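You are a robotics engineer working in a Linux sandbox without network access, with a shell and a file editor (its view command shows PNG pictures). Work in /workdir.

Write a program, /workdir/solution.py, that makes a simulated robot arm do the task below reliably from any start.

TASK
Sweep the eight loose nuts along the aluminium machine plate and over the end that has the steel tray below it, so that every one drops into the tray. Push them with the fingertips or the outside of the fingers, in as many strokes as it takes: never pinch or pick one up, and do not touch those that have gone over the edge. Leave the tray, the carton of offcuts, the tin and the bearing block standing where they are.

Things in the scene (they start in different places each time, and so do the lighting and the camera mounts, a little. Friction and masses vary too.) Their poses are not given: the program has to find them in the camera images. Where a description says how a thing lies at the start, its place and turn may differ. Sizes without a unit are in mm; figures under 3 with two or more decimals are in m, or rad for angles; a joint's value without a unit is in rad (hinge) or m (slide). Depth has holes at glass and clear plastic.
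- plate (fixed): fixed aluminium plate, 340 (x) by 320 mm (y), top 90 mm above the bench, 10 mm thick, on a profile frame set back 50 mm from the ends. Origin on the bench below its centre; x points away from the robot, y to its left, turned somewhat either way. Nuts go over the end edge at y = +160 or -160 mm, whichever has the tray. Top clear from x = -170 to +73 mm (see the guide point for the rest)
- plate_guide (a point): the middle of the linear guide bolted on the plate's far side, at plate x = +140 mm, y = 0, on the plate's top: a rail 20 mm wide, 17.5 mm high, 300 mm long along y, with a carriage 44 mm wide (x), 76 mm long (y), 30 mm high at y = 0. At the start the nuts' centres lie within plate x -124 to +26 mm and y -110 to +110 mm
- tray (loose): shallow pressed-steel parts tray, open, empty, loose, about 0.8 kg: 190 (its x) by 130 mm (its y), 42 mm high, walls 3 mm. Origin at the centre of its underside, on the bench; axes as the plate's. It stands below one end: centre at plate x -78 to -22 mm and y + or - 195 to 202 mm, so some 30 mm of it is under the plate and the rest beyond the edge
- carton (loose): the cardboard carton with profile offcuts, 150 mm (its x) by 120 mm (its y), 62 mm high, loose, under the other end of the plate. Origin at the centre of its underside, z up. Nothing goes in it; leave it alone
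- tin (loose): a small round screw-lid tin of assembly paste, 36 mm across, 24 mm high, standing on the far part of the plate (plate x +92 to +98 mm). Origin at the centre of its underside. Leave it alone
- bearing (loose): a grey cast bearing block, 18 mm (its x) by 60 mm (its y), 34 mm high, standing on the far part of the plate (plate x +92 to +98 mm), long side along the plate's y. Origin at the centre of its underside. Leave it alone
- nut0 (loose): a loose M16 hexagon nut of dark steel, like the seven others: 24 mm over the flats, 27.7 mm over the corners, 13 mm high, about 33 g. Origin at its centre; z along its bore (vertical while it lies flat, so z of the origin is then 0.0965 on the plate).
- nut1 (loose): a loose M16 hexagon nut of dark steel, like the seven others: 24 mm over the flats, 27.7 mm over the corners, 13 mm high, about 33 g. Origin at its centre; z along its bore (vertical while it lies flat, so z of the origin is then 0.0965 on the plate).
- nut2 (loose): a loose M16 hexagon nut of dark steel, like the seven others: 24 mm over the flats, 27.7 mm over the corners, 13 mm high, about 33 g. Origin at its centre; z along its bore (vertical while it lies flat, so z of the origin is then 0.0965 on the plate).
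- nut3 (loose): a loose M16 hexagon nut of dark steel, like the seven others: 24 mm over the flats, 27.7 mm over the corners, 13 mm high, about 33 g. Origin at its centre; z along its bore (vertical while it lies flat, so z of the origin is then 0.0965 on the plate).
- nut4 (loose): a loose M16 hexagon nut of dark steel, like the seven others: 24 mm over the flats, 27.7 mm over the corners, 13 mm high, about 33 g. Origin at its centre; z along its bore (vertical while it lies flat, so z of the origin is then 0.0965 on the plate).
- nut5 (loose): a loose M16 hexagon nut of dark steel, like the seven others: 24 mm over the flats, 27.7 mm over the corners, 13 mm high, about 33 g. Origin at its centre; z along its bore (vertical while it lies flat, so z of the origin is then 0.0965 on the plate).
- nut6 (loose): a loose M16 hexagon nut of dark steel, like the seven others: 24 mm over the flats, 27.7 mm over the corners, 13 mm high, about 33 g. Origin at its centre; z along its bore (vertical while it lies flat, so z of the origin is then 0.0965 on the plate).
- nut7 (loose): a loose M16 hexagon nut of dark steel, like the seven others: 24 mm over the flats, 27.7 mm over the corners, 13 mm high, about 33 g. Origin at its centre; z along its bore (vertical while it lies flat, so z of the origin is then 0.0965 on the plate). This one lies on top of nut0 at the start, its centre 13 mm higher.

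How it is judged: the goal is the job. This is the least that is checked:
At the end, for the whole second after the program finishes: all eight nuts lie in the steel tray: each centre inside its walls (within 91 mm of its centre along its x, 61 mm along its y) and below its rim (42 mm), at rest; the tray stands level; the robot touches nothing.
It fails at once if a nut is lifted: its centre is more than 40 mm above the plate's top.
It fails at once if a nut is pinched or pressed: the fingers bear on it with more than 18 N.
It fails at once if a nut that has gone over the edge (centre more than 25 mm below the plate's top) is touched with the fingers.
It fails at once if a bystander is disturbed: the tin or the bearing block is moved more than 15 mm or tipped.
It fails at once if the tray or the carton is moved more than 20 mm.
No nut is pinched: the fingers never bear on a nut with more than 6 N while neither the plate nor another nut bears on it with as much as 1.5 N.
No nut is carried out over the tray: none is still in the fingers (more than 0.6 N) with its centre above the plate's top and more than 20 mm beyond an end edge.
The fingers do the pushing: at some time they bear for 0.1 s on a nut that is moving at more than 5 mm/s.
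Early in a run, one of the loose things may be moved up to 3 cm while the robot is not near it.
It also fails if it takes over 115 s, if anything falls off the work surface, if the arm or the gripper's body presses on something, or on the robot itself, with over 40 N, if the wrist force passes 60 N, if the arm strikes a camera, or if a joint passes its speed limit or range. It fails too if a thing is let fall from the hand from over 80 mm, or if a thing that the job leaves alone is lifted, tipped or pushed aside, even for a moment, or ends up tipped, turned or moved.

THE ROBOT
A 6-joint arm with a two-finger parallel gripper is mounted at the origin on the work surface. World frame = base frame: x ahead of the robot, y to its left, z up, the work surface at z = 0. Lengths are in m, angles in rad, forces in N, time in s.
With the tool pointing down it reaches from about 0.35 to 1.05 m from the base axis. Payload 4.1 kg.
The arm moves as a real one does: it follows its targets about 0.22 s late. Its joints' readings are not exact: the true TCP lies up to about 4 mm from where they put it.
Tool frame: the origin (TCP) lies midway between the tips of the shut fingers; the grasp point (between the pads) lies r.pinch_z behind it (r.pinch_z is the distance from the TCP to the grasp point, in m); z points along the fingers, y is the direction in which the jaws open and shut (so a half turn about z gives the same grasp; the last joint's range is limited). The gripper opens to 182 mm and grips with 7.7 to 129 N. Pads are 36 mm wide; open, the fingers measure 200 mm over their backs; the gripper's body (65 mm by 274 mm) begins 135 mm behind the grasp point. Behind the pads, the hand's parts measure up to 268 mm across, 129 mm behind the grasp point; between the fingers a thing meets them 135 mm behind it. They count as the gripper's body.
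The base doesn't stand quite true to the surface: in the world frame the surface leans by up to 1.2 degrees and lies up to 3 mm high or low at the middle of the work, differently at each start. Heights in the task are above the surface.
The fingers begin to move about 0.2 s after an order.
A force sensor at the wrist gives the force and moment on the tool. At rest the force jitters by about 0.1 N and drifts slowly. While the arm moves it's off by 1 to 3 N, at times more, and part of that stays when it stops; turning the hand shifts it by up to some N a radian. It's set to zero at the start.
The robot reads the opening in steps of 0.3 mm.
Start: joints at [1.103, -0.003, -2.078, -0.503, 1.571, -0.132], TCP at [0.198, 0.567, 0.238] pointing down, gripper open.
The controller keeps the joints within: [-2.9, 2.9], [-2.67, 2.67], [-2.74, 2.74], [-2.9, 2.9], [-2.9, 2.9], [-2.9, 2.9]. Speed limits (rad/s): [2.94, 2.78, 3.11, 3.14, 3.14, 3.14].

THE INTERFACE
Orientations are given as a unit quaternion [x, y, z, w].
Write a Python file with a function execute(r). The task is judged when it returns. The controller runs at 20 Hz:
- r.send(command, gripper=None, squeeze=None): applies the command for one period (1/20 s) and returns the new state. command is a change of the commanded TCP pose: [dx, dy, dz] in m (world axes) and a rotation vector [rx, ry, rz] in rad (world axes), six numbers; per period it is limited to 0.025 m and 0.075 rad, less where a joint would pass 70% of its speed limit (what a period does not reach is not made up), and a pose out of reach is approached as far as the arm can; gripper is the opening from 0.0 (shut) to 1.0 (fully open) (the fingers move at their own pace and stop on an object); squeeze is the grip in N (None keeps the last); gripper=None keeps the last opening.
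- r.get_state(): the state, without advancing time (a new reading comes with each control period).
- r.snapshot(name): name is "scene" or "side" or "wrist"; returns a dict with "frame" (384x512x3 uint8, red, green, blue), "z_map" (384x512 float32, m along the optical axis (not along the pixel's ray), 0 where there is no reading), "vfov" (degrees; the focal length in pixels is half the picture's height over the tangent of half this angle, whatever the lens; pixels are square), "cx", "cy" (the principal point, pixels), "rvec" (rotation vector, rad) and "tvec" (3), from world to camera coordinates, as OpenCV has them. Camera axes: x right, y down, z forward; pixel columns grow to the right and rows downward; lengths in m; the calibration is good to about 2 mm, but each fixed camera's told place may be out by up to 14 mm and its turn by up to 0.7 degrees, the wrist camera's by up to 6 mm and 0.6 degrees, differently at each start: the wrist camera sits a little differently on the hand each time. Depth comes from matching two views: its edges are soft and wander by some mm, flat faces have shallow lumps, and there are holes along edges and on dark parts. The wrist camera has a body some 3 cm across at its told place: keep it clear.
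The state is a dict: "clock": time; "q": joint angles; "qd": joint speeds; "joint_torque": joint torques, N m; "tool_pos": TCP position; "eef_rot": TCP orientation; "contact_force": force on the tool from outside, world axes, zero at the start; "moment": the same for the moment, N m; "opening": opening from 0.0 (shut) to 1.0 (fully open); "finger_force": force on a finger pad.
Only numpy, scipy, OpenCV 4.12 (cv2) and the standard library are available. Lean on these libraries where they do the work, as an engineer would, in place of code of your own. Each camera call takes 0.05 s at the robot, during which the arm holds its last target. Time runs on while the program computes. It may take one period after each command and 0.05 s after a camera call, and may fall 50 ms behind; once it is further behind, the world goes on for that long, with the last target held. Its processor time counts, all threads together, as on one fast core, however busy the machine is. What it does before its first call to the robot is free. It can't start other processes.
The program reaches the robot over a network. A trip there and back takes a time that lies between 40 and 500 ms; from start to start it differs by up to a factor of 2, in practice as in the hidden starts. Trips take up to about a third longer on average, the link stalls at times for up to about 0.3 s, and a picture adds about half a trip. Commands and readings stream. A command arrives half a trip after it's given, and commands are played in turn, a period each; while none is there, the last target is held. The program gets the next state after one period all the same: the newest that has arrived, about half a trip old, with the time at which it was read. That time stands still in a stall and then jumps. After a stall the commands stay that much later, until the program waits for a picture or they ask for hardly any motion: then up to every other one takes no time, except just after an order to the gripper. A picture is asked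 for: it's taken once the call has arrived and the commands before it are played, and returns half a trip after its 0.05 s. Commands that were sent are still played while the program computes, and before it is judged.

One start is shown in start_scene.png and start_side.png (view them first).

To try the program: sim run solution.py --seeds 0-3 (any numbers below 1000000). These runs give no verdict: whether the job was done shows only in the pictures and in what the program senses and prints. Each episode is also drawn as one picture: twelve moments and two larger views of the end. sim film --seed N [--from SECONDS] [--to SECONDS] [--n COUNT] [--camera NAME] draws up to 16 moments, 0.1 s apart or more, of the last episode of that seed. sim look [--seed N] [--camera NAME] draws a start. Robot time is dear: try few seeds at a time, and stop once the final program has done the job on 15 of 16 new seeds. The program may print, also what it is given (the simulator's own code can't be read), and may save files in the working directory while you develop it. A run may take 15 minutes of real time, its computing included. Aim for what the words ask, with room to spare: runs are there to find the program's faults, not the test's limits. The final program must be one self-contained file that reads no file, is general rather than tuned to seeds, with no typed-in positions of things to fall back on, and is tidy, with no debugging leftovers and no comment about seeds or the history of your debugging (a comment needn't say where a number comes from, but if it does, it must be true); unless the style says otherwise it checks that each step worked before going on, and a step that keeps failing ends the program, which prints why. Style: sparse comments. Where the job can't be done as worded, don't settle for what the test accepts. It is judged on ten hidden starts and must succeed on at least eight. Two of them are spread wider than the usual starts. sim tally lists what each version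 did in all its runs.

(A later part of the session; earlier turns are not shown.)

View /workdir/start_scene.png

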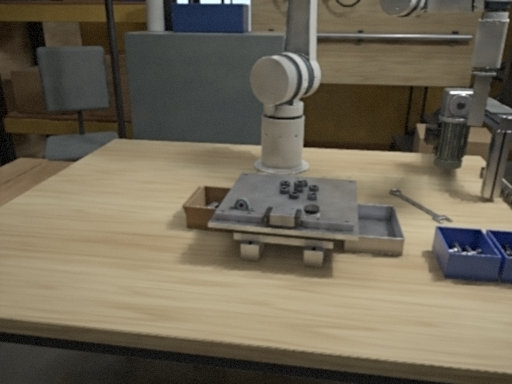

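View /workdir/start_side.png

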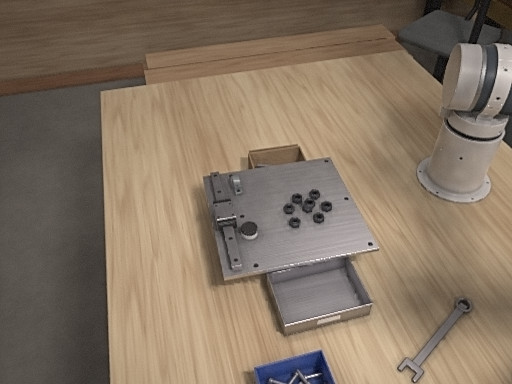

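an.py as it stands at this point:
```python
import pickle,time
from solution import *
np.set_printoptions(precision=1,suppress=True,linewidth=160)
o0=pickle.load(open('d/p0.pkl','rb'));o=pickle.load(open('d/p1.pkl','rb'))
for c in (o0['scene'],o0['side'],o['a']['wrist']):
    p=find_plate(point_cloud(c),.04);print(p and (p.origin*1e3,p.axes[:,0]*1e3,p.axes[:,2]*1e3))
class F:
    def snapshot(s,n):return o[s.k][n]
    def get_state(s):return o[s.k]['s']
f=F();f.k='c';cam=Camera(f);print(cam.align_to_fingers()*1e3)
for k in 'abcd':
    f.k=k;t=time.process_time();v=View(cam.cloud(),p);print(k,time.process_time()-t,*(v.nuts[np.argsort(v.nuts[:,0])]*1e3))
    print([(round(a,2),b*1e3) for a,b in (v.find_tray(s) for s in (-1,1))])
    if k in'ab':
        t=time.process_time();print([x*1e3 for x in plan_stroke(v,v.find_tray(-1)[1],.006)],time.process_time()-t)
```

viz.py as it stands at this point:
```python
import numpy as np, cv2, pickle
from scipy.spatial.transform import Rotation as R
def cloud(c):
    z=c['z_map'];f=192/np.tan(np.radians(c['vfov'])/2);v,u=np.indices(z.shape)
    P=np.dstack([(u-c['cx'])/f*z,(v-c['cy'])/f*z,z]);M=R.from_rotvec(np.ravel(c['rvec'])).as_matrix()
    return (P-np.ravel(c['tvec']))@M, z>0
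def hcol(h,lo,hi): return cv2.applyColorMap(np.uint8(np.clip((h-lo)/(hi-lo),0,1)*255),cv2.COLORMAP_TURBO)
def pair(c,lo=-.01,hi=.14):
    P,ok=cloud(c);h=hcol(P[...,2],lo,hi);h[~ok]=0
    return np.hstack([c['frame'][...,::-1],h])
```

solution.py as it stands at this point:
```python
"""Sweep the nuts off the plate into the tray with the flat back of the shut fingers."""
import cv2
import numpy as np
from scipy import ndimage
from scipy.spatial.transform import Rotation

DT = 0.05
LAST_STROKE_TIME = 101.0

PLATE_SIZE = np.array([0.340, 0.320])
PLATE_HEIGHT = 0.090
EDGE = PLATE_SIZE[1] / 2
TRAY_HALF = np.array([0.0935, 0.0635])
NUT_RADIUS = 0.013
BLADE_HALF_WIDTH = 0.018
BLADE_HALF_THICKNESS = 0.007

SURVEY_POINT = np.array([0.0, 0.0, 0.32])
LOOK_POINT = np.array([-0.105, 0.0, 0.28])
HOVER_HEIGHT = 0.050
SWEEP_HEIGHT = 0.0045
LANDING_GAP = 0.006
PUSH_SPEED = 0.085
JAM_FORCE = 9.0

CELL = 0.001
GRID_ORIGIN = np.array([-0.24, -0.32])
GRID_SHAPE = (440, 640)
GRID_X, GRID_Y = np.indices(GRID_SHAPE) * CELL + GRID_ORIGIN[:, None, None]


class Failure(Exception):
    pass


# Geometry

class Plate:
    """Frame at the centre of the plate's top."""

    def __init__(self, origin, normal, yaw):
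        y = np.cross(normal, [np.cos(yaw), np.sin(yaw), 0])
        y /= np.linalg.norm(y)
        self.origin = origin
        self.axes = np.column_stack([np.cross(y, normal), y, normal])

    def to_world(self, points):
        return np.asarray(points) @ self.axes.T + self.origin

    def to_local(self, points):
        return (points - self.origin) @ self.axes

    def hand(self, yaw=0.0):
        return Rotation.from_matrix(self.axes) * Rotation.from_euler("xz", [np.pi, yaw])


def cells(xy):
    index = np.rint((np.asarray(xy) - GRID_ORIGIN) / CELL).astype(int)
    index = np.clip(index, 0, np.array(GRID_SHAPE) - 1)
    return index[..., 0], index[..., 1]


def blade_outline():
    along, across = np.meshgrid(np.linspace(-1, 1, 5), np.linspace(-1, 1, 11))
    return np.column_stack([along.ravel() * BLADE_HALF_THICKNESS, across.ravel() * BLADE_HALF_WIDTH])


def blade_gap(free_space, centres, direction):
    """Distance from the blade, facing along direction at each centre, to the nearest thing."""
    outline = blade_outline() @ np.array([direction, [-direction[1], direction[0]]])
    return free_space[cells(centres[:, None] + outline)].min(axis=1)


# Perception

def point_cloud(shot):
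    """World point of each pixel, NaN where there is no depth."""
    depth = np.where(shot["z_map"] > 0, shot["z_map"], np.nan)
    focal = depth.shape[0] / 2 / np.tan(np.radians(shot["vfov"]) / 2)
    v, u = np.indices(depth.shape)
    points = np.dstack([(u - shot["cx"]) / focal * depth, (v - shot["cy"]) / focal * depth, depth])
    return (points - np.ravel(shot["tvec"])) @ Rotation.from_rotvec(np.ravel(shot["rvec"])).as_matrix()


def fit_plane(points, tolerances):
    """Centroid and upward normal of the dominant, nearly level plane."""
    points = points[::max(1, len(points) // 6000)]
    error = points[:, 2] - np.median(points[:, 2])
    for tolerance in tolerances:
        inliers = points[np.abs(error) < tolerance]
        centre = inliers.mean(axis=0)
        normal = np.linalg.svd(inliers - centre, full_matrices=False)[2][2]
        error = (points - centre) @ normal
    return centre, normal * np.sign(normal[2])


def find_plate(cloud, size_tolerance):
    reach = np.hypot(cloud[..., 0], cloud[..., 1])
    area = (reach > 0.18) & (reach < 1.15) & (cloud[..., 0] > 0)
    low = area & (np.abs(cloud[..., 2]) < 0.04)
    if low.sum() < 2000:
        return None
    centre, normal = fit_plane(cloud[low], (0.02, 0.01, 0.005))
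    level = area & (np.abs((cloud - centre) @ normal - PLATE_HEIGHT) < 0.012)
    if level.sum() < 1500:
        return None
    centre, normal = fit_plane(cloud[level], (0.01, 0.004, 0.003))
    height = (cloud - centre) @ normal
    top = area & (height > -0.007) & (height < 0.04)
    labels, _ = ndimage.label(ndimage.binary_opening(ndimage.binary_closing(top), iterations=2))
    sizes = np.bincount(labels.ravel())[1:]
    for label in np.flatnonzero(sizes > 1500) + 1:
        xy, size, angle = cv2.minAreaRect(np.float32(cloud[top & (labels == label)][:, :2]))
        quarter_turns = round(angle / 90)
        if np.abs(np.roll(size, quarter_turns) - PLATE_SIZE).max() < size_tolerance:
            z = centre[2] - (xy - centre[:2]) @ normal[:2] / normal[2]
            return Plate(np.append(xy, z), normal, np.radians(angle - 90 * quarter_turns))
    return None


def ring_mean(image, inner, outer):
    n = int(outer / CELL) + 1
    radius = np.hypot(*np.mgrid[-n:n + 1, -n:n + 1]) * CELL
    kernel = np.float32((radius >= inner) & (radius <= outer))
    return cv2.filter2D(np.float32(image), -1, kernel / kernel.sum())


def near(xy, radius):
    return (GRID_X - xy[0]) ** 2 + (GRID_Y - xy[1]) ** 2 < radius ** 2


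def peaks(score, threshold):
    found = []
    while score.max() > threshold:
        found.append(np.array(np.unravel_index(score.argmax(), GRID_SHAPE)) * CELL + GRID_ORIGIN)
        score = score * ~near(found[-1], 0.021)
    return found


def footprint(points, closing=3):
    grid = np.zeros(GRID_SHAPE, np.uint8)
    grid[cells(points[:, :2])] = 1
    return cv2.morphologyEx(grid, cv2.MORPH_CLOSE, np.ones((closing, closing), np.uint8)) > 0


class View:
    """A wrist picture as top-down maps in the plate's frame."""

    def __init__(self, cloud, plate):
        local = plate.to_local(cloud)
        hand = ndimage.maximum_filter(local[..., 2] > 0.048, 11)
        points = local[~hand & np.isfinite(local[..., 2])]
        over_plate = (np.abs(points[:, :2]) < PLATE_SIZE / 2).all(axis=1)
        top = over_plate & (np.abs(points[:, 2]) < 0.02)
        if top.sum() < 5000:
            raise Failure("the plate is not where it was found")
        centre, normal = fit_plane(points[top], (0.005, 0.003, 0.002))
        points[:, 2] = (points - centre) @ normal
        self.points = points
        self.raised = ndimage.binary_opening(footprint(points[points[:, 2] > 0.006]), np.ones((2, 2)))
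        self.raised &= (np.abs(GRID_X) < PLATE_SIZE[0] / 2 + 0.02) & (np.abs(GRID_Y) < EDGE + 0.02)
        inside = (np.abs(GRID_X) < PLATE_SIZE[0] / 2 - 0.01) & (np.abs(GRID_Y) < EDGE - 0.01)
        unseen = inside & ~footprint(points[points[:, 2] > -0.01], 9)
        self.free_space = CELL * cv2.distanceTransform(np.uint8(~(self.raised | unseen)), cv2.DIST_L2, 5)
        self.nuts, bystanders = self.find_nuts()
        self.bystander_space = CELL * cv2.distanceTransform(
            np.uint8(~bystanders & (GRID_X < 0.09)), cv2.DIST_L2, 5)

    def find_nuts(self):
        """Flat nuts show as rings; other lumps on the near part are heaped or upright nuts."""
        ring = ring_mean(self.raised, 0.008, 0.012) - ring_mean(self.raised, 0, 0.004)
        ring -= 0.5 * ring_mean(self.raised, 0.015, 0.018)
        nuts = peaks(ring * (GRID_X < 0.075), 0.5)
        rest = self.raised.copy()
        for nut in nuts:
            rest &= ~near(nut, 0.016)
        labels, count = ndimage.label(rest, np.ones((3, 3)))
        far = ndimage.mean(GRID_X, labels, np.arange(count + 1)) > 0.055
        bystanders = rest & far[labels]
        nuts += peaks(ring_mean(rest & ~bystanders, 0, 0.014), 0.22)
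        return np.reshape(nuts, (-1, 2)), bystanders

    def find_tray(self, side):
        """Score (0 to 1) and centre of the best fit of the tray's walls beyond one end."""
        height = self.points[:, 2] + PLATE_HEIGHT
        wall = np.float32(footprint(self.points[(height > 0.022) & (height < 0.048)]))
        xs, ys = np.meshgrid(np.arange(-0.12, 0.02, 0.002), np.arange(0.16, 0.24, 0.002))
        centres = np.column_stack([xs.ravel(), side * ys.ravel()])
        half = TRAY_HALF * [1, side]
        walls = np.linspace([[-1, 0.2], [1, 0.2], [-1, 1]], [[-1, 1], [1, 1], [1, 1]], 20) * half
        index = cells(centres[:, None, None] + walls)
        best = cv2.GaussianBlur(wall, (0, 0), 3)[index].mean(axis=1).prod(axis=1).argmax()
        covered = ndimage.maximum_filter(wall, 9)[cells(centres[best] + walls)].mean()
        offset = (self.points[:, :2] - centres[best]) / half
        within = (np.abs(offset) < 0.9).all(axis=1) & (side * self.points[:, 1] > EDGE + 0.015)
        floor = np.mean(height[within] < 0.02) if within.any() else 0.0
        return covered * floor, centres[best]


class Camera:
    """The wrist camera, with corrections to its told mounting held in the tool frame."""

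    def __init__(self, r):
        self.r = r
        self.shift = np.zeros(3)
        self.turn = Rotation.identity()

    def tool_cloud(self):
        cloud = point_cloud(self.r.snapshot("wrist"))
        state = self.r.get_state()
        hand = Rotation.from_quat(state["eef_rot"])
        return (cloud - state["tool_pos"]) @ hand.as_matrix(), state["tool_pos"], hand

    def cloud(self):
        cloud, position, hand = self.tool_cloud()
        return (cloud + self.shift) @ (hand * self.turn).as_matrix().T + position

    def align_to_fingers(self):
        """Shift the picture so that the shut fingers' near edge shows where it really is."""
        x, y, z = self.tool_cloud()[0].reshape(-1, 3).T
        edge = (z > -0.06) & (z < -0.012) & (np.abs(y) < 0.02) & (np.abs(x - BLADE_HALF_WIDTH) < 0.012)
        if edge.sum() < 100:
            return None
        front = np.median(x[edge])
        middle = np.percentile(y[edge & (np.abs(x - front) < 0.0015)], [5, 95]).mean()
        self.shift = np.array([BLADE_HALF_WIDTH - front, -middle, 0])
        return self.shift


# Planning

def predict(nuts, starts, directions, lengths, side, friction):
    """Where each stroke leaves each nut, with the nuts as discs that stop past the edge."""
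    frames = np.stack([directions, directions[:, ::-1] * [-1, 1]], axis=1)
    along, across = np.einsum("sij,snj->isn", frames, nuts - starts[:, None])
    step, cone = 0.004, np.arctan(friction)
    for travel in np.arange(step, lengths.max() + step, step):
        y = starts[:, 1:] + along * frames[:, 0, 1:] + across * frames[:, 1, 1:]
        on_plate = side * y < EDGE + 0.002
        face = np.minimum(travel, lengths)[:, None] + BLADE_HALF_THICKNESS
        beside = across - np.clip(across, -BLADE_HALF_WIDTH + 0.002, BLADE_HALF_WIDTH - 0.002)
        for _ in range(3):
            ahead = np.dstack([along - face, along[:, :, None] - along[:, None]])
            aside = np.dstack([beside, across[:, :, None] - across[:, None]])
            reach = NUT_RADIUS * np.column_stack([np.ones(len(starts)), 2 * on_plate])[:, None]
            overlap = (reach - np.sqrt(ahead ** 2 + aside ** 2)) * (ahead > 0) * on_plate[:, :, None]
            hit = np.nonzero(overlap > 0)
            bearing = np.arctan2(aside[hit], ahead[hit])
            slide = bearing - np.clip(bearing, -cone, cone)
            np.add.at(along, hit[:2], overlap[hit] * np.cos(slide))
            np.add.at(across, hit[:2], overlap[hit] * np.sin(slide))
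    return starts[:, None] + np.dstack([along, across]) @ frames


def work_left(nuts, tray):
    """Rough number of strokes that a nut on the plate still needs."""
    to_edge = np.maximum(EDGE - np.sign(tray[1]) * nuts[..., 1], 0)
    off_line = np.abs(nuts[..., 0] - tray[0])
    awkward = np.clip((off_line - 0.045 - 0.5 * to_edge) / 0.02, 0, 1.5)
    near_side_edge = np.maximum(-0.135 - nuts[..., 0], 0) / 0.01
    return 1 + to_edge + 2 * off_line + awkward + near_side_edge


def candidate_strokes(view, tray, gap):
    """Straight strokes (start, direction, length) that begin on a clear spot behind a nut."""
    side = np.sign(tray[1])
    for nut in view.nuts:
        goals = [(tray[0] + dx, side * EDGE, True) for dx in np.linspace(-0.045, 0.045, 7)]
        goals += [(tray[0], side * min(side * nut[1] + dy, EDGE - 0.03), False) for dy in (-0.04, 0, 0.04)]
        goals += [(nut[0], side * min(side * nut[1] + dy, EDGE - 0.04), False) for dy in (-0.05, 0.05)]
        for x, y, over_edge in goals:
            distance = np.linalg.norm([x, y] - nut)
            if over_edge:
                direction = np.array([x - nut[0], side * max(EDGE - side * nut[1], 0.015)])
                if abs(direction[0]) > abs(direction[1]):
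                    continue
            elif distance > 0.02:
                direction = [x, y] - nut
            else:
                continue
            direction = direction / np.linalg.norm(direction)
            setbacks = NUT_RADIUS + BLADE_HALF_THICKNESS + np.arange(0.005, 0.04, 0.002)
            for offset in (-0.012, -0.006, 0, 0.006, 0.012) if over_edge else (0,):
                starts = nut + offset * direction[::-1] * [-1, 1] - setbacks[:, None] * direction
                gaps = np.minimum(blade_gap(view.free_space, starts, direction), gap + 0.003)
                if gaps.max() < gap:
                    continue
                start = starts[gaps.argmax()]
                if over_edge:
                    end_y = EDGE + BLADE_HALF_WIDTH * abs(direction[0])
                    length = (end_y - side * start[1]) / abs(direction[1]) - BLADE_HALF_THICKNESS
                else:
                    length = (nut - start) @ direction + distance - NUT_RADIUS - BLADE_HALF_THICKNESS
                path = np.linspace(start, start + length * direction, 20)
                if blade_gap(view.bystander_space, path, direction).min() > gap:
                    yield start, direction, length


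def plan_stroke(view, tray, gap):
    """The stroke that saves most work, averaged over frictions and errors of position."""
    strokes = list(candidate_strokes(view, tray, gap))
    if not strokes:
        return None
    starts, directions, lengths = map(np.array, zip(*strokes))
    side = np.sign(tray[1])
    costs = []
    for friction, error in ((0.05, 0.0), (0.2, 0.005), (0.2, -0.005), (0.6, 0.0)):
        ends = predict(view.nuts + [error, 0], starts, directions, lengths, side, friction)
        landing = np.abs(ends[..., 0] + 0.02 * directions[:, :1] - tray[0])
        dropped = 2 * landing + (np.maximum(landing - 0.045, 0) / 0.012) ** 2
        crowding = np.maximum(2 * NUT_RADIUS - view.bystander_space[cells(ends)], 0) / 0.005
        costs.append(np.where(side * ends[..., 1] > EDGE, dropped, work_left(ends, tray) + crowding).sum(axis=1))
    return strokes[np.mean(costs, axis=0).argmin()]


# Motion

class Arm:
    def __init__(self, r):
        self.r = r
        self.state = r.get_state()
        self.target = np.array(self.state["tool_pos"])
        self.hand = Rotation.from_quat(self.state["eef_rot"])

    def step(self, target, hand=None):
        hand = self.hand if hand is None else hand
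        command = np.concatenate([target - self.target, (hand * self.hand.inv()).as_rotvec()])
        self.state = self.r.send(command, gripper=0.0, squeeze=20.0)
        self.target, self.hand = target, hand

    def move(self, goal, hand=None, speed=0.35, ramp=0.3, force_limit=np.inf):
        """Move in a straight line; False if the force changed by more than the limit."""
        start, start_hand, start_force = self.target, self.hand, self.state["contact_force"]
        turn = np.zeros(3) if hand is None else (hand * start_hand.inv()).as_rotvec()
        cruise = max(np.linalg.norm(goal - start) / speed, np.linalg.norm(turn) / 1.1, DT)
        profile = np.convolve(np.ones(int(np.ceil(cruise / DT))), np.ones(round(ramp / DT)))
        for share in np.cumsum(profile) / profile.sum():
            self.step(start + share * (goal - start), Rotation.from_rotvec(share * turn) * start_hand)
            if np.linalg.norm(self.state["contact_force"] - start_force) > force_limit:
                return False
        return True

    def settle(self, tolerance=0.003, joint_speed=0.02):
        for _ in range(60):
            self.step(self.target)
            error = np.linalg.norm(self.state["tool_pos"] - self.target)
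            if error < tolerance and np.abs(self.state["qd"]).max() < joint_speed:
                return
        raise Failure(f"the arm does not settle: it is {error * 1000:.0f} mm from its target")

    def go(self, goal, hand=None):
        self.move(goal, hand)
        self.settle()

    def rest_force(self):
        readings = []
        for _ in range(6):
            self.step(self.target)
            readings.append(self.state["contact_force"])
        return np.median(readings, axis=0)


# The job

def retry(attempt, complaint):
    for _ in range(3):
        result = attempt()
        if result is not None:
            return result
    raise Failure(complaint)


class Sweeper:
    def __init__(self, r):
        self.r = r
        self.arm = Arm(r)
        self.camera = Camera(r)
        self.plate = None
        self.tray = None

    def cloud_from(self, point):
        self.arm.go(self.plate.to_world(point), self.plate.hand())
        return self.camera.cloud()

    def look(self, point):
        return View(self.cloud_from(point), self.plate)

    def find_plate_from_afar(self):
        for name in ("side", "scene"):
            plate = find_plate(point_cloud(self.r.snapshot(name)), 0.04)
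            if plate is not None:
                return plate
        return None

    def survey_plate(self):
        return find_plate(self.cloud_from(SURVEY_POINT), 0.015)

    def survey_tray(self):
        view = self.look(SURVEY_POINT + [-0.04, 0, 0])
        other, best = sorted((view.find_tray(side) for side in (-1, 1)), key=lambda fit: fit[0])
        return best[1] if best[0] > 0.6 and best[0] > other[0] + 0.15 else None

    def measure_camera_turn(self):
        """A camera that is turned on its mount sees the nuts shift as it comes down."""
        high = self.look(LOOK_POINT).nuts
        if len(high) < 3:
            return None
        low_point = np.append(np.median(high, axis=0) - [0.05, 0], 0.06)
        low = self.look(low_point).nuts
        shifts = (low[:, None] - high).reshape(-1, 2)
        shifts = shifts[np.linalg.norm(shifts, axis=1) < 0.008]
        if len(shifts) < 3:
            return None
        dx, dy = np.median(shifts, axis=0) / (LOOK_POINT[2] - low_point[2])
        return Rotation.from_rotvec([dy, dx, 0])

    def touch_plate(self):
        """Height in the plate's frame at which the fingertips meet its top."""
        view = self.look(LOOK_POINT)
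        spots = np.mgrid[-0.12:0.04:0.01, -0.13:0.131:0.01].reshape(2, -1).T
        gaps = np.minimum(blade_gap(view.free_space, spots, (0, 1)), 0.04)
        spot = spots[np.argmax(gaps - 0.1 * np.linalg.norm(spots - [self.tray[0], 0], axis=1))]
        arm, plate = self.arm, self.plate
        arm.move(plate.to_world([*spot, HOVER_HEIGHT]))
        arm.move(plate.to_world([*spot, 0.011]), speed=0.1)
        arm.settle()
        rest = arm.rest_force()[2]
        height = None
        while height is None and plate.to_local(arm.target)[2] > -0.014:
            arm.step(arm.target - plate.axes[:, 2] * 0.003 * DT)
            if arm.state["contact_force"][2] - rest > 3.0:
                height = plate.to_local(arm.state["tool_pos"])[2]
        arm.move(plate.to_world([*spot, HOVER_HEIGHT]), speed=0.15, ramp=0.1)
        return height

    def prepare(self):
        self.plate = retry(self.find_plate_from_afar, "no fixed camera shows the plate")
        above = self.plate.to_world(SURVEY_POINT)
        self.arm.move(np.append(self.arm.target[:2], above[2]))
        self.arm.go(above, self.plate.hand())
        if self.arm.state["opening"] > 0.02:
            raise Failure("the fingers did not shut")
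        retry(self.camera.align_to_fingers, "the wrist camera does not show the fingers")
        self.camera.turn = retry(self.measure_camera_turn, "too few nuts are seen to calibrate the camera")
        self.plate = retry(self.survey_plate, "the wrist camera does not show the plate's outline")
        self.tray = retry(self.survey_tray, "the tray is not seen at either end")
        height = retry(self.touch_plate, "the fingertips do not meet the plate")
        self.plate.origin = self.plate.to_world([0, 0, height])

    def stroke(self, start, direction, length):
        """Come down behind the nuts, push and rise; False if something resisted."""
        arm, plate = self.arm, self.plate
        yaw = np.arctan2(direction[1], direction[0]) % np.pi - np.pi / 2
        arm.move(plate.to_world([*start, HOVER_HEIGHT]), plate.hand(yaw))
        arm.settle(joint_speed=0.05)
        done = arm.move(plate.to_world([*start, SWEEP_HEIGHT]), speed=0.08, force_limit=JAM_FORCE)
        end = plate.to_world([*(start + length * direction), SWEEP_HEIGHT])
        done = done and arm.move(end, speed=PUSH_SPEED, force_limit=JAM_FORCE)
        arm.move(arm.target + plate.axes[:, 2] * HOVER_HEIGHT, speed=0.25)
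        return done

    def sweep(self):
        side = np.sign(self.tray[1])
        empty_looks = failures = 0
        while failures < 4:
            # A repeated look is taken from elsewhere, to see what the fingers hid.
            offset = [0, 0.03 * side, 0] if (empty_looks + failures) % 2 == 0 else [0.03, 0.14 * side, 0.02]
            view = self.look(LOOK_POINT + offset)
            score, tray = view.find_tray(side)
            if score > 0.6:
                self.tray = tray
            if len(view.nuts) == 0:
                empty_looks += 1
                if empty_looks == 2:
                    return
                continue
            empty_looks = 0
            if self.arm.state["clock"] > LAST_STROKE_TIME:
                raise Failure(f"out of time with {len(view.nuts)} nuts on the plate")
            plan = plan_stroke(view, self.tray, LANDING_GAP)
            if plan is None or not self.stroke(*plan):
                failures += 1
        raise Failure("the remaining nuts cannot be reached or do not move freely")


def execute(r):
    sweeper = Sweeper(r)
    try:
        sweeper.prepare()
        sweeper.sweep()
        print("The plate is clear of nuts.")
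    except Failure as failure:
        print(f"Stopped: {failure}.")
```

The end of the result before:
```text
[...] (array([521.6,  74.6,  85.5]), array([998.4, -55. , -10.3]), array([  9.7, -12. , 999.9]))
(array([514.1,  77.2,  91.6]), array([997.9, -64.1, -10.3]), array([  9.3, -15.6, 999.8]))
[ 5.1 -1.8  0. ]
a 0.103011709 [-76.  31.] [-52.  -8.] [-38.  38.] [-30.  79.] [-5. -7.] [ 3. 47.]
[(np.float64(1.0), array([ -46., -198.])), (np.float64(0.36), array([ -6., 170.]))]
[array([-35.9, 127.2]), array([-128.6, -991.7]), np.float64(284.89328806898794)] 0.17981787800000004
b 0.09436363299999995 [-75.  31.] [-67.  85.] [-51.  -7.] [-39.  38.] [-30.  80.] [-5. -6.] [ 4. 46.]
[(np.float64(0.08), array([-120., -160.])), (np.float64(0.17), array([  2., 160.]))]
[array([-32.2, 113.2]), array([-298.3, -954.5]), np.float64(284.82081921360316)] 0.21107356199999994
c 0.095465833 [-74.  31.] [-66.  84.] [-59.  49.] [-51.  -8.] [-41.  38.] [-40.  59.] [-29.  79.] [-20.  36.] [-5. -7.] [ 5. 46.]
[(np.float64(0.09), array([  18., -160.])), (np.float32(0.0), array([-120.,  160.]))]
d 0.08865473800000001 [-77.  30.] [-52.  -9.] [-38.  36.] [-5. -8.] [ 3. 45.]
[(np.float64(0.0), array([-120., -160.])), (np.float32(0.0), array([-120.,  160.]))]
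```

```bash
cd /workdir; cat > tail.py <<'E'

import pickle as _pk
_execute=execute
def execute(r):
    np.set_printoptions(precision=1,suppress=True,linewidth=200)
    L={'states':[],'views':[],'shots':[],'plans':[]}
    class W:
        def get_state(s): return r.get_state()
        def send(s,*a,**k):
            st=r.send(*a,**k);L['states'].append((st,sw.arm.target.copy()));return st
        def snapshot(s,n):
            c=r.snapshot(n);L['shots'].append((n,c,r.get_state()));return c
    sw=Sweeper(W())
    vi=View.__init__
    def v2(s,cloud,plate):
        vi(s,cloud,plate);L['views'].append(dict(shot=len(L['shots'])-1,cloud=np.float32(cloud),origin=plate.origin,axes=plate.axes,nuts=s.nuts,raised=s.raised,t=sw.arm.state['clock']))
    View.__init__=v2
    st=sw.stroke
    def s2(*p):
        L['views'][-1]['plan']=p;t=sw.arm.state['clock'];ok=st(*p)
        print('%.1f'%t,'n',len(L['views'][-1]['nuts']),'tray',sw.tray*1e3,'start',p[0]*1e3,'dir',p[1]*10,'len %.0f'%(p[2]*1e3),ok);return ok
    sw.stroke=s2
    tp=sw.touch_plate
    def t2():
        h=tp();print('touch',h and round(h*1e3,1),'t',sw.arm.state['clock'],'shift',sw.camera.shift*1e3,'turn',sw.camera.turn.as_rotvec()*1e3,'plate',sw.plate.origin*1e3,sw.plate.axes[:,0]*1e3,sw.plate.axes[:,2]*1e3);return h
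    sw.touch_plate=t2
    S=Sweeper;globals()['Sweeper']=lambda r:sw
    try:
        _execute(r);print('end',sw.arm.state['clock'])
    finally:
        globals()['Sweeper']=S;View.__init__=vi
        tag=int(abs(np.ravel(L['shots'][0][1]['tvec'])[0])*1e6)%10000;print('tag',tag)
        _pk.dump(L,open(f'/workdir/d/{tag}.pkl','wb'))
E
cat > show.py <<'E'
import sys,pickle
from solution import *
L=pickle.load(open(f'd/{sys.argv[1]}.pkl','rb'));ims=[]
for v in L['views']:
    c=L['shots'][v['shot']][1]
    m=cv2.cvtColor(np.uint8(v['raised'])*160,cv2.COLOR_GRAY2BGR);px=lambda p:tuple(int(a) for a in cells(p)[::-1])
    cv2.rectangle(m,px(-PLATE_SIZE/2),px(PLATE_SIZE/2),(255,0,0))
    for n in v['nuts']:cv2.circle(m,px(n),13,(0,255,0))
    if 'plan' in v:
        s,d,l=v['plan'];n=d[::-1]*[-1,1]
        cv2.polylines(m,[np.array([px(s+a*.007*d+b*.018*n) for a,b in((1,1),(1,-1),(-1,-1),(-1,1))])],True,(0,0,255));cv2.line(m,px(s),px(s+l*d),(0,0,255))
    im=np.hstack([c['frame'][:300,30:490,::-1],m[::-1,::-1][85:385,130:510]]).copy();cv2.putText(im,'%.1f'%v['t'],(5,20),0,.6,(0,255,255));ims.append(im)
if len(ims)%2:ims.append(ims[0]*0)
cv2.imwrite('pics/a.png',np.vstack([np.hstack(ims[i:i+2]) for i in range(0,len(ims),2)]))
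E
cat solution.py tail.py > dev.py; sim run dev.py --seeds 0 | tee out.txt; python3 show.py $(awk '/tag/{print $2}' out.txt)
```

View /workdir/pics/a.png

```text
seed 0: stopped at 19.72 s: the force at the wrist passed 60 N (19.72 s, 0.33 s of it while the program computed)
  peaks (forces smoothed over 0.04 s; joint_speed as a share of its limit): {'wrist_N': 61.68, 'joint_speed': 0.35}
  printed:
    tag 2815
seed 0 drawn, picture: /workdir/pics/film_3_0.png
1 run
```

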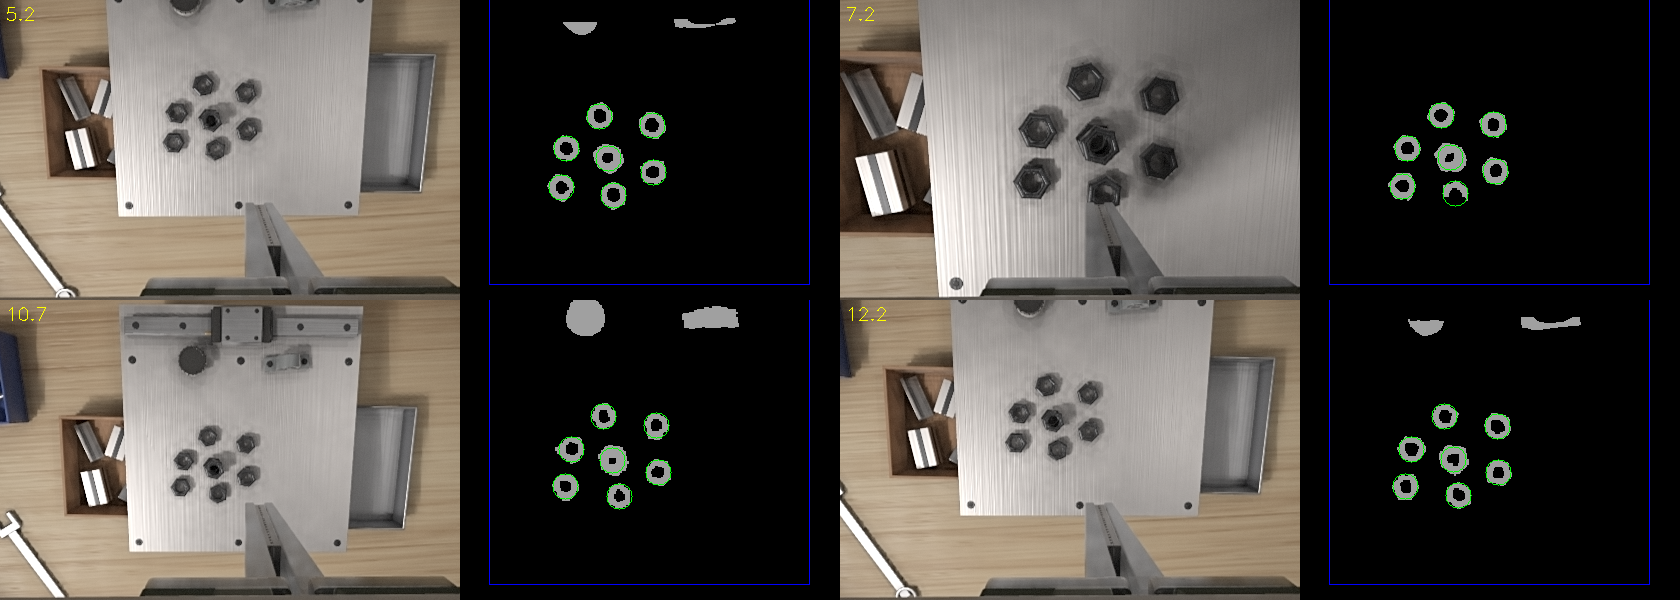

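```bash
cd /workdir; cat > an.py <<'E'
import pickle,numpy as np
np.set_printoptions(precision=2,suppress=True,linewidth=160)
L=pickle.load(open('d/2815.pkl','rb'));v=L['views'][-1]
print(v['origin']*1e3,v['axes'][:,2]*1e3)
for s,t in L['states'][-120:-30:8]+L['states'][-30:]:print('%.2f'%s['clock'],(s['tool_pos']-v['origin'])@v['axes']*1e3,((t-v['origin'])@v['axes']*1e3)[2:],s['contact_force'])
E
python3 an.py
```

```text
[521.88  74.59  91.2 ] [  4.59  -5.92 999.97]
13.66 [-66.37 -50.37  98.49] [47.56] [ 6.26 -7.54 -1.12]
14.06 [-59.58 -64.71  47.64] [15.88] [ 6.49 -6.04  0.92]
14.47 [-60.15 -66.94  16.47] [11.] [ 6.63 -6.82 -0.06]
14.86 [-59.5  -69.79  12.44] [11.] [ 6.23 -7.01 -0.15]
15.23 [-59.79 -69.87  11.82] [10.55] [ 6.41 -7.01 -0.02]
15.62 [-59.83 -69.87  11.23] [9.35] [ 6.7  -7.05  0.16]
16.02 [-59.85 -69.88  10.03] [8.15] [ 6.35 -6.89  0.01]
16.40 [-59.85 -69.88   8.89] [6.95] [ 6.08 -7.02  0.17]
16.84 [-59.84 -69.88   7.59] [5.75] [ 6.6  -6.79 -0.02]
17.26 [-59.84 -69.89   6.34] [4.55] [ 6.36 -6.94  0.15]
17.67 [-59.85 -69.9    5.12] [3.35] [ 6.15 -6.99 -0.11]
18.04 [-59.79 -69.43   3.99] [2.15] [ 6.35 -6.92  0.08]
18.15 [-59.78 -69.43   3.68] [1.85] [ 6.34 -6.92 -0.01]
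18.22 [-59.78 -69.43   3.48] [1.7] [ 6.33 -7.13 -0.01]
18.26 [-59.79 -69.42   3.35] [1.55] [ 6.39 -7.   -0.02]
18.32 [-59.79 -69.43   3.17] [1.4] [ 6.45 -6.94  0.07]
18.35 [-59.79 -69.43   3.07] [1.25] [ 6.51 -7.01  0.11]
18.38 [-59.79 -69.43   3.  ] [1.1] [ 6.55 -6.9   0.23]
18.38 [-59.79 -69.43   3.  ] [0.95] [ 6.55 -6.9   0.23]
18.48 [-59.79 -69.43   2.67] [0.8] [ 6.45 -7.15 -0.06]
18.56 [-59.8  -69.43   2.44] [0.65] [ 6.21 -6.99  0.4 ]
18.61 [-59.8  -69.43   2.3 ] [0.5] [ 6.35 -6.87  0.09]
18.65 [-59.81 -69.43   2.18] [0.35] [ 6.43 -6.87 -0.14]
18.70 [-59.8  -69.43   2.07] [0.2] [ 6.52 -7.01  0.05]
18.76 [-59.79 -69.44   1.95] [0.05] [ 6.37 -6.95  0.18]
18.80 [-59.78 -69.44   1.84] [-0.1] [ 6.38 -6.76  0.06]
18.82 [-59.77 -69.44   1.79] [-0.25] [ 6.36 -6.68  0.07]
18.87 [-59.78 -69.44   1.67] [-0.4] [ 6.4  -6.76 -0.05]
18.96 [-59.78 -69.44   1.4 ] [-0.55] [ 6.53 -6.91  0.06]
19.01 [-59.79 -69.44   1.25] [-0.7] [ 6.41 -7.15 -0.14]
19.06 [-59.79 -69.44   1.09] [-0.85] [ 6.44 -7.11  0.13]
19.10 [-59.8  -69.44   0.96] [-1.] [ 6.5  -7.08  0.08]
19.13 [-59.79 -69.45   0.87] [-1.15] [ 6.42 -7.13  0.1 ]
19.20 [-59.79 -69.44   0.67] [-1.3] [ 6.37 -7.    0.2 ]
19.25 [-59.79 -69.45   0.52] [-1.45] [ 6.2  -6.9   0.11]
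19.32 [-59.8  -69.44   0.31] [-1.6] [ 6.41 -7.   -0.07]
19.37 [-59.79 -69.44   0.17] [-1.75] [ 6.33 -6.99 -0.16]
19.41 [-59.79 -69.45   0.04] [-1.9] [ 6.35 -6.97 -0.12]
19.46 [-59.75 -69.45  -0.07] [-2.05] [ 3.72 -6.45  4.27]
19.51 [-59.71 -69.45  -0.12] [-2.2] [-9.07 -5.03 22.5 ]
19.57 [-59.69 -69.45  -0.13] [1.53] [-14.8   -4.33  30.14]
19.62 [-59.69 -69.46  -0.15] [8.99] [-19.11  -3.67  36.08]
```

```bash
cd /workdir; cat > an.py <<'E'
from viz import *
np.set_printoptions(precision=2,suppress=True,linewidth=160)
L=pickle.load(open('d/2815.pkl','rb'));ims=[]
for n,c,s in L['shots'][1:]:
    P,ok=cloud(c);Rt=R.from_quat(s['eef_rot']).as_matrix();TT=(P-s['tool_pos'])@Rt*1e3;T=TT[ok];T=T[T[:,2]<10];x,y,z=T.T
    m=(abs(z+79)<9)&(abs(y-1.5)<1.5)&(x<9)&(x>-5);print(m.sum(),np.percentile(z[m],[10,25,50,75,90]))
    im=np.zeros((768,1200,3),np.uint8)
    im[np.int_(z*3+700),np.int_(y*3+400).clip(0,799)]=255;im[np.int_(z*3+700),np.int_(x*3+950).clip(0,1199)]=(0,255,255)
    h=hcol(TT[...,2],-180,-60);h[~ok]=0
    ims.append(np.hstack([im,np.vstack([c['frame'][...,::-1],h])]))
cv2.imwrite('pics/a.png',np.vstack(ims[1:3]))
E
python3 an.py
```

View /workdir/pics/a.png

```text
57 [-85.38 -82.29 -79.01 -78.12 -77.58]
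40 [-84.59 -82.75 -79.37 -78.34 -77.53]
34 [-84.81 -82.18 -79.23 -78.32 -77.85]
43 [-85.29 -81.58 -78.98 -78.16 -77.22]
35 [-85.74 -82.35 -79.35 -77.84 -76.82]
39 [-85.41 -83.84 -80.39 -78.01 -77.62]
```

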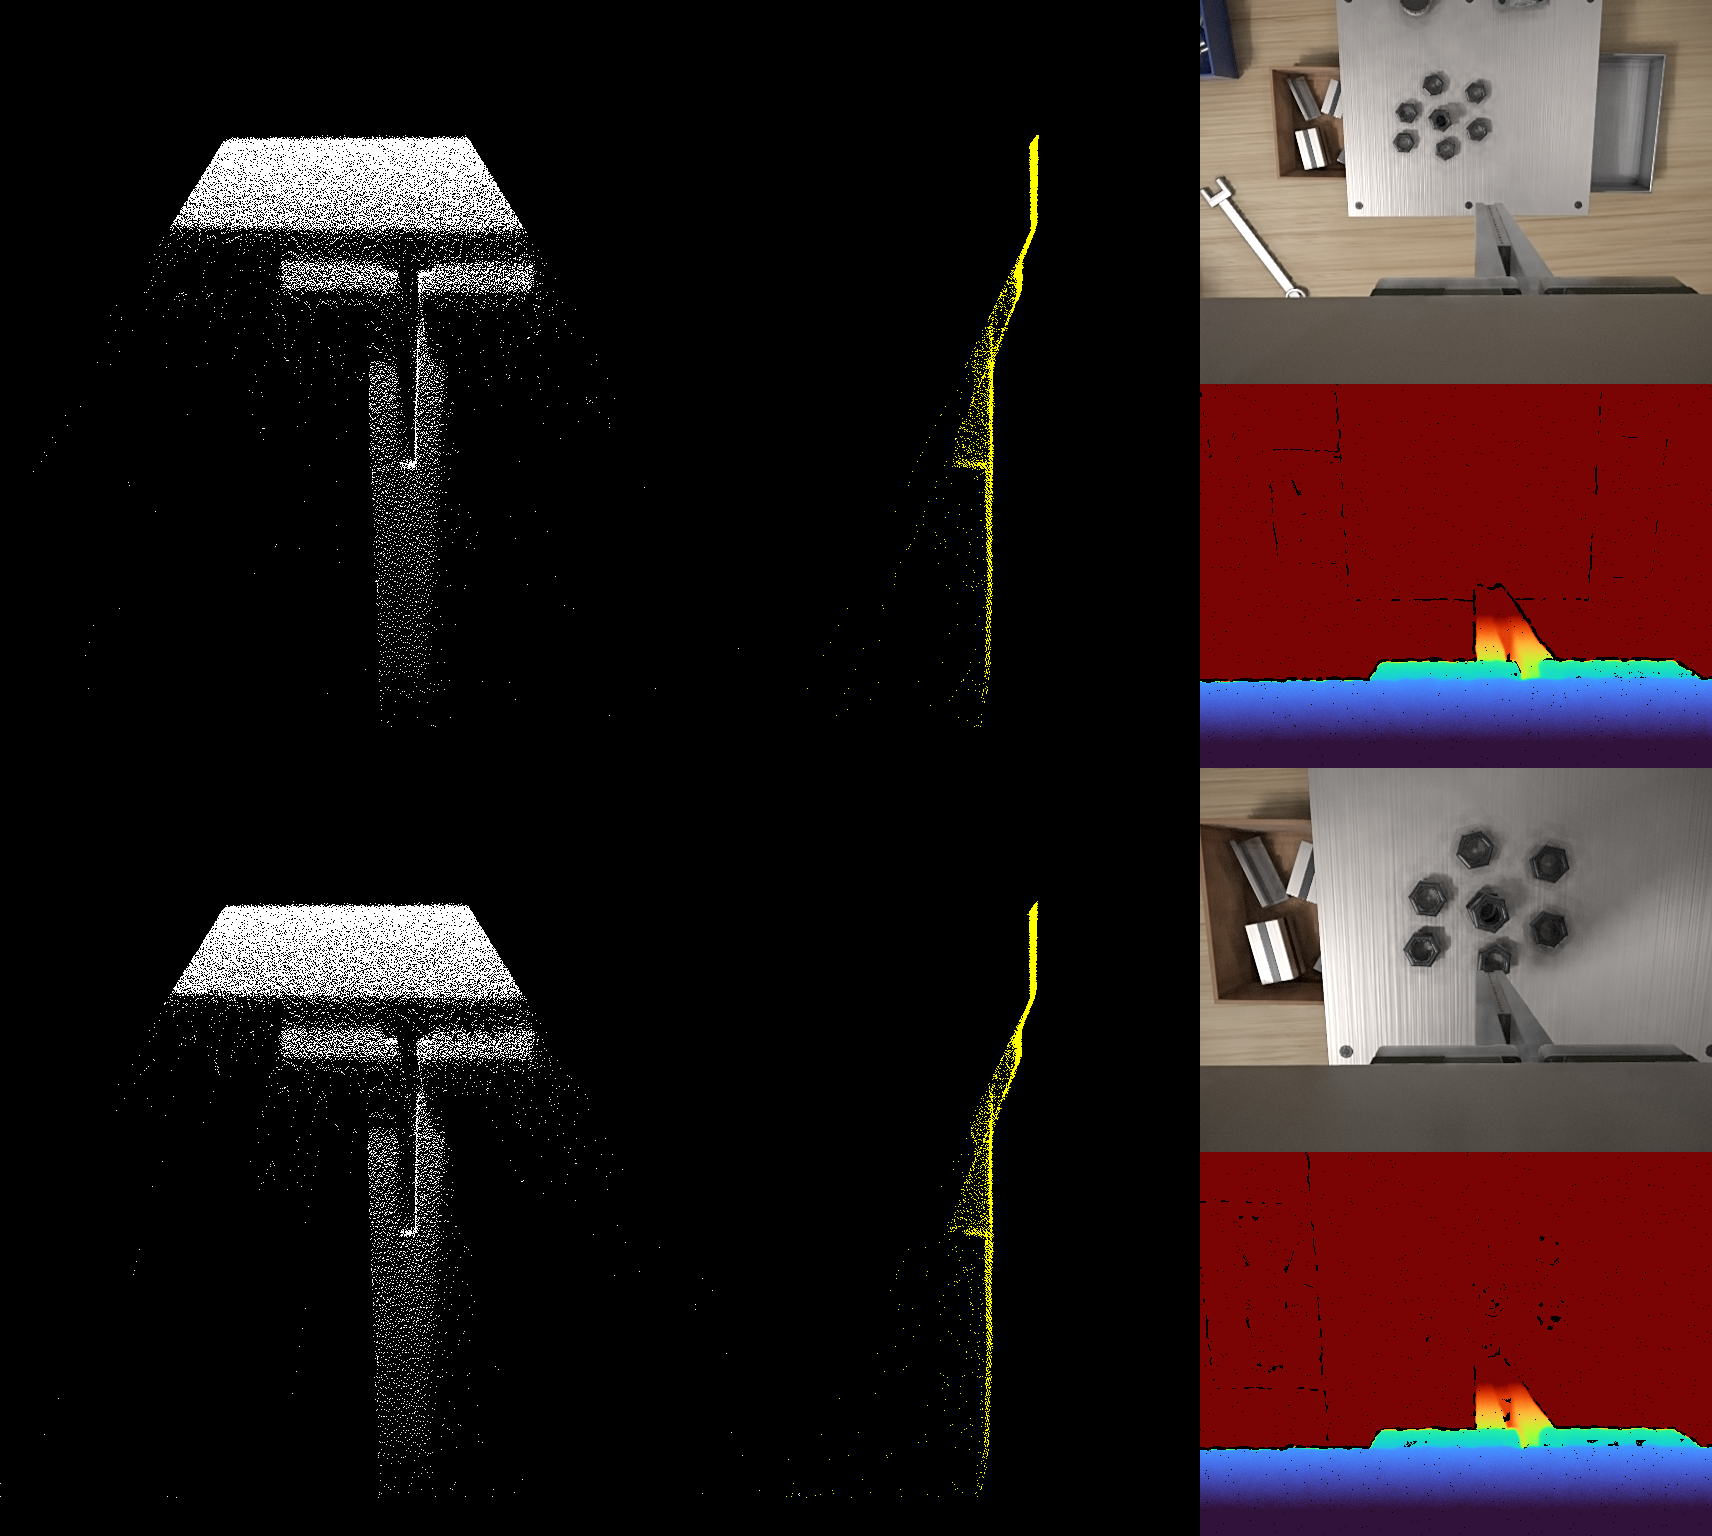

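```bash
cd /workdir; cat > ed.py <<'E'
s=open('solution.py').read()
a=s.index('    def touch_plate');b=s.index('    def prepare')
s=s[:a]+'''    def top_below(self, spot):
        """World point of the plate's top under the fingertips, seen from close by."""
        points = self.plate.to_local(self.cloud_from([*spot, CLOSE_HEIGHT])).reshape(-1, 3)
        points = points[(np.linalg.norm(points[:, :2] - spot, axis=1) < 0.09) & (np.abs(points[:, 2]) < 0.008)]
        if len(points) < 3000:
            return None
        centre, normal = fit_plane(points, (0.004, 0.002, 0.0015))
        return self.plate.to_world([*spot, centre[2] - (spot - centre[:2]) @ normal[:2] / normal[2]])

    def level_plate(self):
        spots = np.array([[-0.10, 0.0], [-0.01, -0.11], [-0.01, 0.11]])
        tops = np.array([retry(lambda: self.top_below(spot), "the plate's top is not seen") for spot in spots])
        centre, normal = fit_plane(tops, (np.inf,))
        if np.linalg.norm(normal - self.plate.axes[:, 2]) > 0.025:
            return None
        origin = self.plate.origin - normal * ((self.plate.origin - centre) @ normal)
        return Plate(origin, normal, np.arctan2(self.plate.axes[1, 0], self.plate.axes[0, 0]))

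'''+s[b:]
a=s.index('        height = retry(self.touch');b=s.index('    def stroke')
s=s[:a]+'''        self.plate = retry(self.level_plate, "the views disagree about the plate's slope")

'''+s[b:]
a=s.index('    def align_to_fingers');b=s.index('# Planning')
s=s[:a]+'''    def measure_shift(self):
        """The shift that puts the shut fingers and the edge of the gripper's body where they are."""
        x, y, z = self.tool_cloud()[0].reshape(-1, 3).T
        fingers = (z > -0.06) & (z < -0.012) & (np.abs(y) < 0.02) & (np.abs(x - BLADE_HALF_WIDTH) < 0.012)
        body = z < BODY_EDGE_Z - 0.012
        if fingers.sum() < 100 or body.sum() < 1000:
            return None
        front = np.median(x[fingers])
        middle = np.percentile(y[fingers & (np.abs(x - front) < 0.0015)], [5, 95]).mean()
        body_edge = (np.abs(np.median(x[body]) - x - 0.002) < 0.0008) & (np.abs(z - BODY_EDGE_Z) < 0.012)
        if body_edge.sum() < 50:
            return None
        return np.array([BLADE_HALF_WIDTH - front, -middle, BODY_EDGE_Z - np.median(z[body_edge])])


'''+s[b:]
s=s.replace('retry(self.camera.align_to_fingers, "the wrist camera does not show the fingers")','self.camera.shift = retry(self.camera.measure_shift, "the wrist camera does not show the hand")')
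s=s.replace('BLADE_HALF_THICKNESS = 0.007\n','BLADE_HALF_THICKNESS = 0.007\nBODY_EDGE_Z = -0.1540  # tool z at which the edge of the gripper\'s body shows in depth\n')
s=s.replace('HOVER_HEIGHT = 0.050\n','CLOSE_HEIGHT = 0.060\nHOVER_HEIGHT = 0.050\n').replace('[0.05, 0], 0.06)','[0.05, 0], CLOSE_HEIGHT)').replace('SWEEP_HEIGHT = 0.0045','SWEEP_HEIGHT = 0.005')
open('solution.py','w').write(s)
t=open('tail.py').read()
t=t.replace('touch_plate','level_plate').replace("'touch',h and round(h*1e3,1)","'level',h and (h.origin[2:]*1e3,h.axes[:2,2]*1e3)")
open('tail.py','w').write(t)
E
python3 ed.py
cat > cal.py <<'E'

def _sweep(self):
    arm,plate=self.arm,self.plate
    view=self.look(LOOK_POINT)
    spots = np.mgrid[-0.12:0.04:0.01, -0.13:0.131:0.01].reshape(2, -1).T
    gaps = np.minimum(blade_gap(view.free_space, spots, (0, 1)), 0.03)
    spot = spots[np.argmax(gaps - 0.1 * np.linalg.norm(spots - [self.tray[0], 0], axis=1))]
    arm.move(plate.to_world([*spot, HOVER_HEIGHT]));arm.move(plate.to_world([*spot, 0.003]), speed=0.06);arm.settle()
    rest=arm.rest_force()[2]
    while plate.to_local(arm.target)[2]>-.005:
        arm.step(arm.target - plate.axes[:, 2] * 0.0004 * DT)
        if arm.state["contact_force"][2] - rest > 1.5:
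            print('TOUCH %.2f'%(plate.to_local(arm.state["tool_pos"])[2]*1e3),spot*1e3);break
    arm.move(plate.to_world([*spot, HOVER_HEIGHT]), speed=0.15, ramp=0.1)
Sweeper.sweep=_sweep
E
cat > an.py <<'E'
import pickle,sys
from solution import *
np.set_printoptions(precision=2,suppress=True,linewidth=160)
for tag in sys.argv[1:]:
  L=pickle.load(open(f'd/{tag}.pkl','rb'));A=[]
  for n,c,st in L['shots']:
    if n!='wrist':continue
    class F:
        def snapshot(s,n):return c
        def get_state(s):return st
    cam=Camera(F());sh=cam.measure_shift();x,y,z=(cam.tool_cloud()[0]+sh).reshape(-1,3).T*1e3
    m=(abs(z+79)<6)&(abs(y)<1.5)&(x<16)&(x>10);A.append([*sh*1e3,np.median(z[m])])
  M=Rotation.from_rotvec(np.ravel(c['rvec'])).as_matrix()
  print(tag,np.mean(A,0),np.std(A,0),(-M.T@np.ravel(c['tvec'])-st['tool_pos'])@Rotation.from_quat(st['eef_rot']).as_matrix()*1e3,c['vfov'])
E
python3 an.py 2815
```

```text
2815 [  5.08  -1.65  -1.47 -79.87] [0.15 0.13 0.15 0.11] [  71.1   -17.35 -243.08] 50.96430067892989
```

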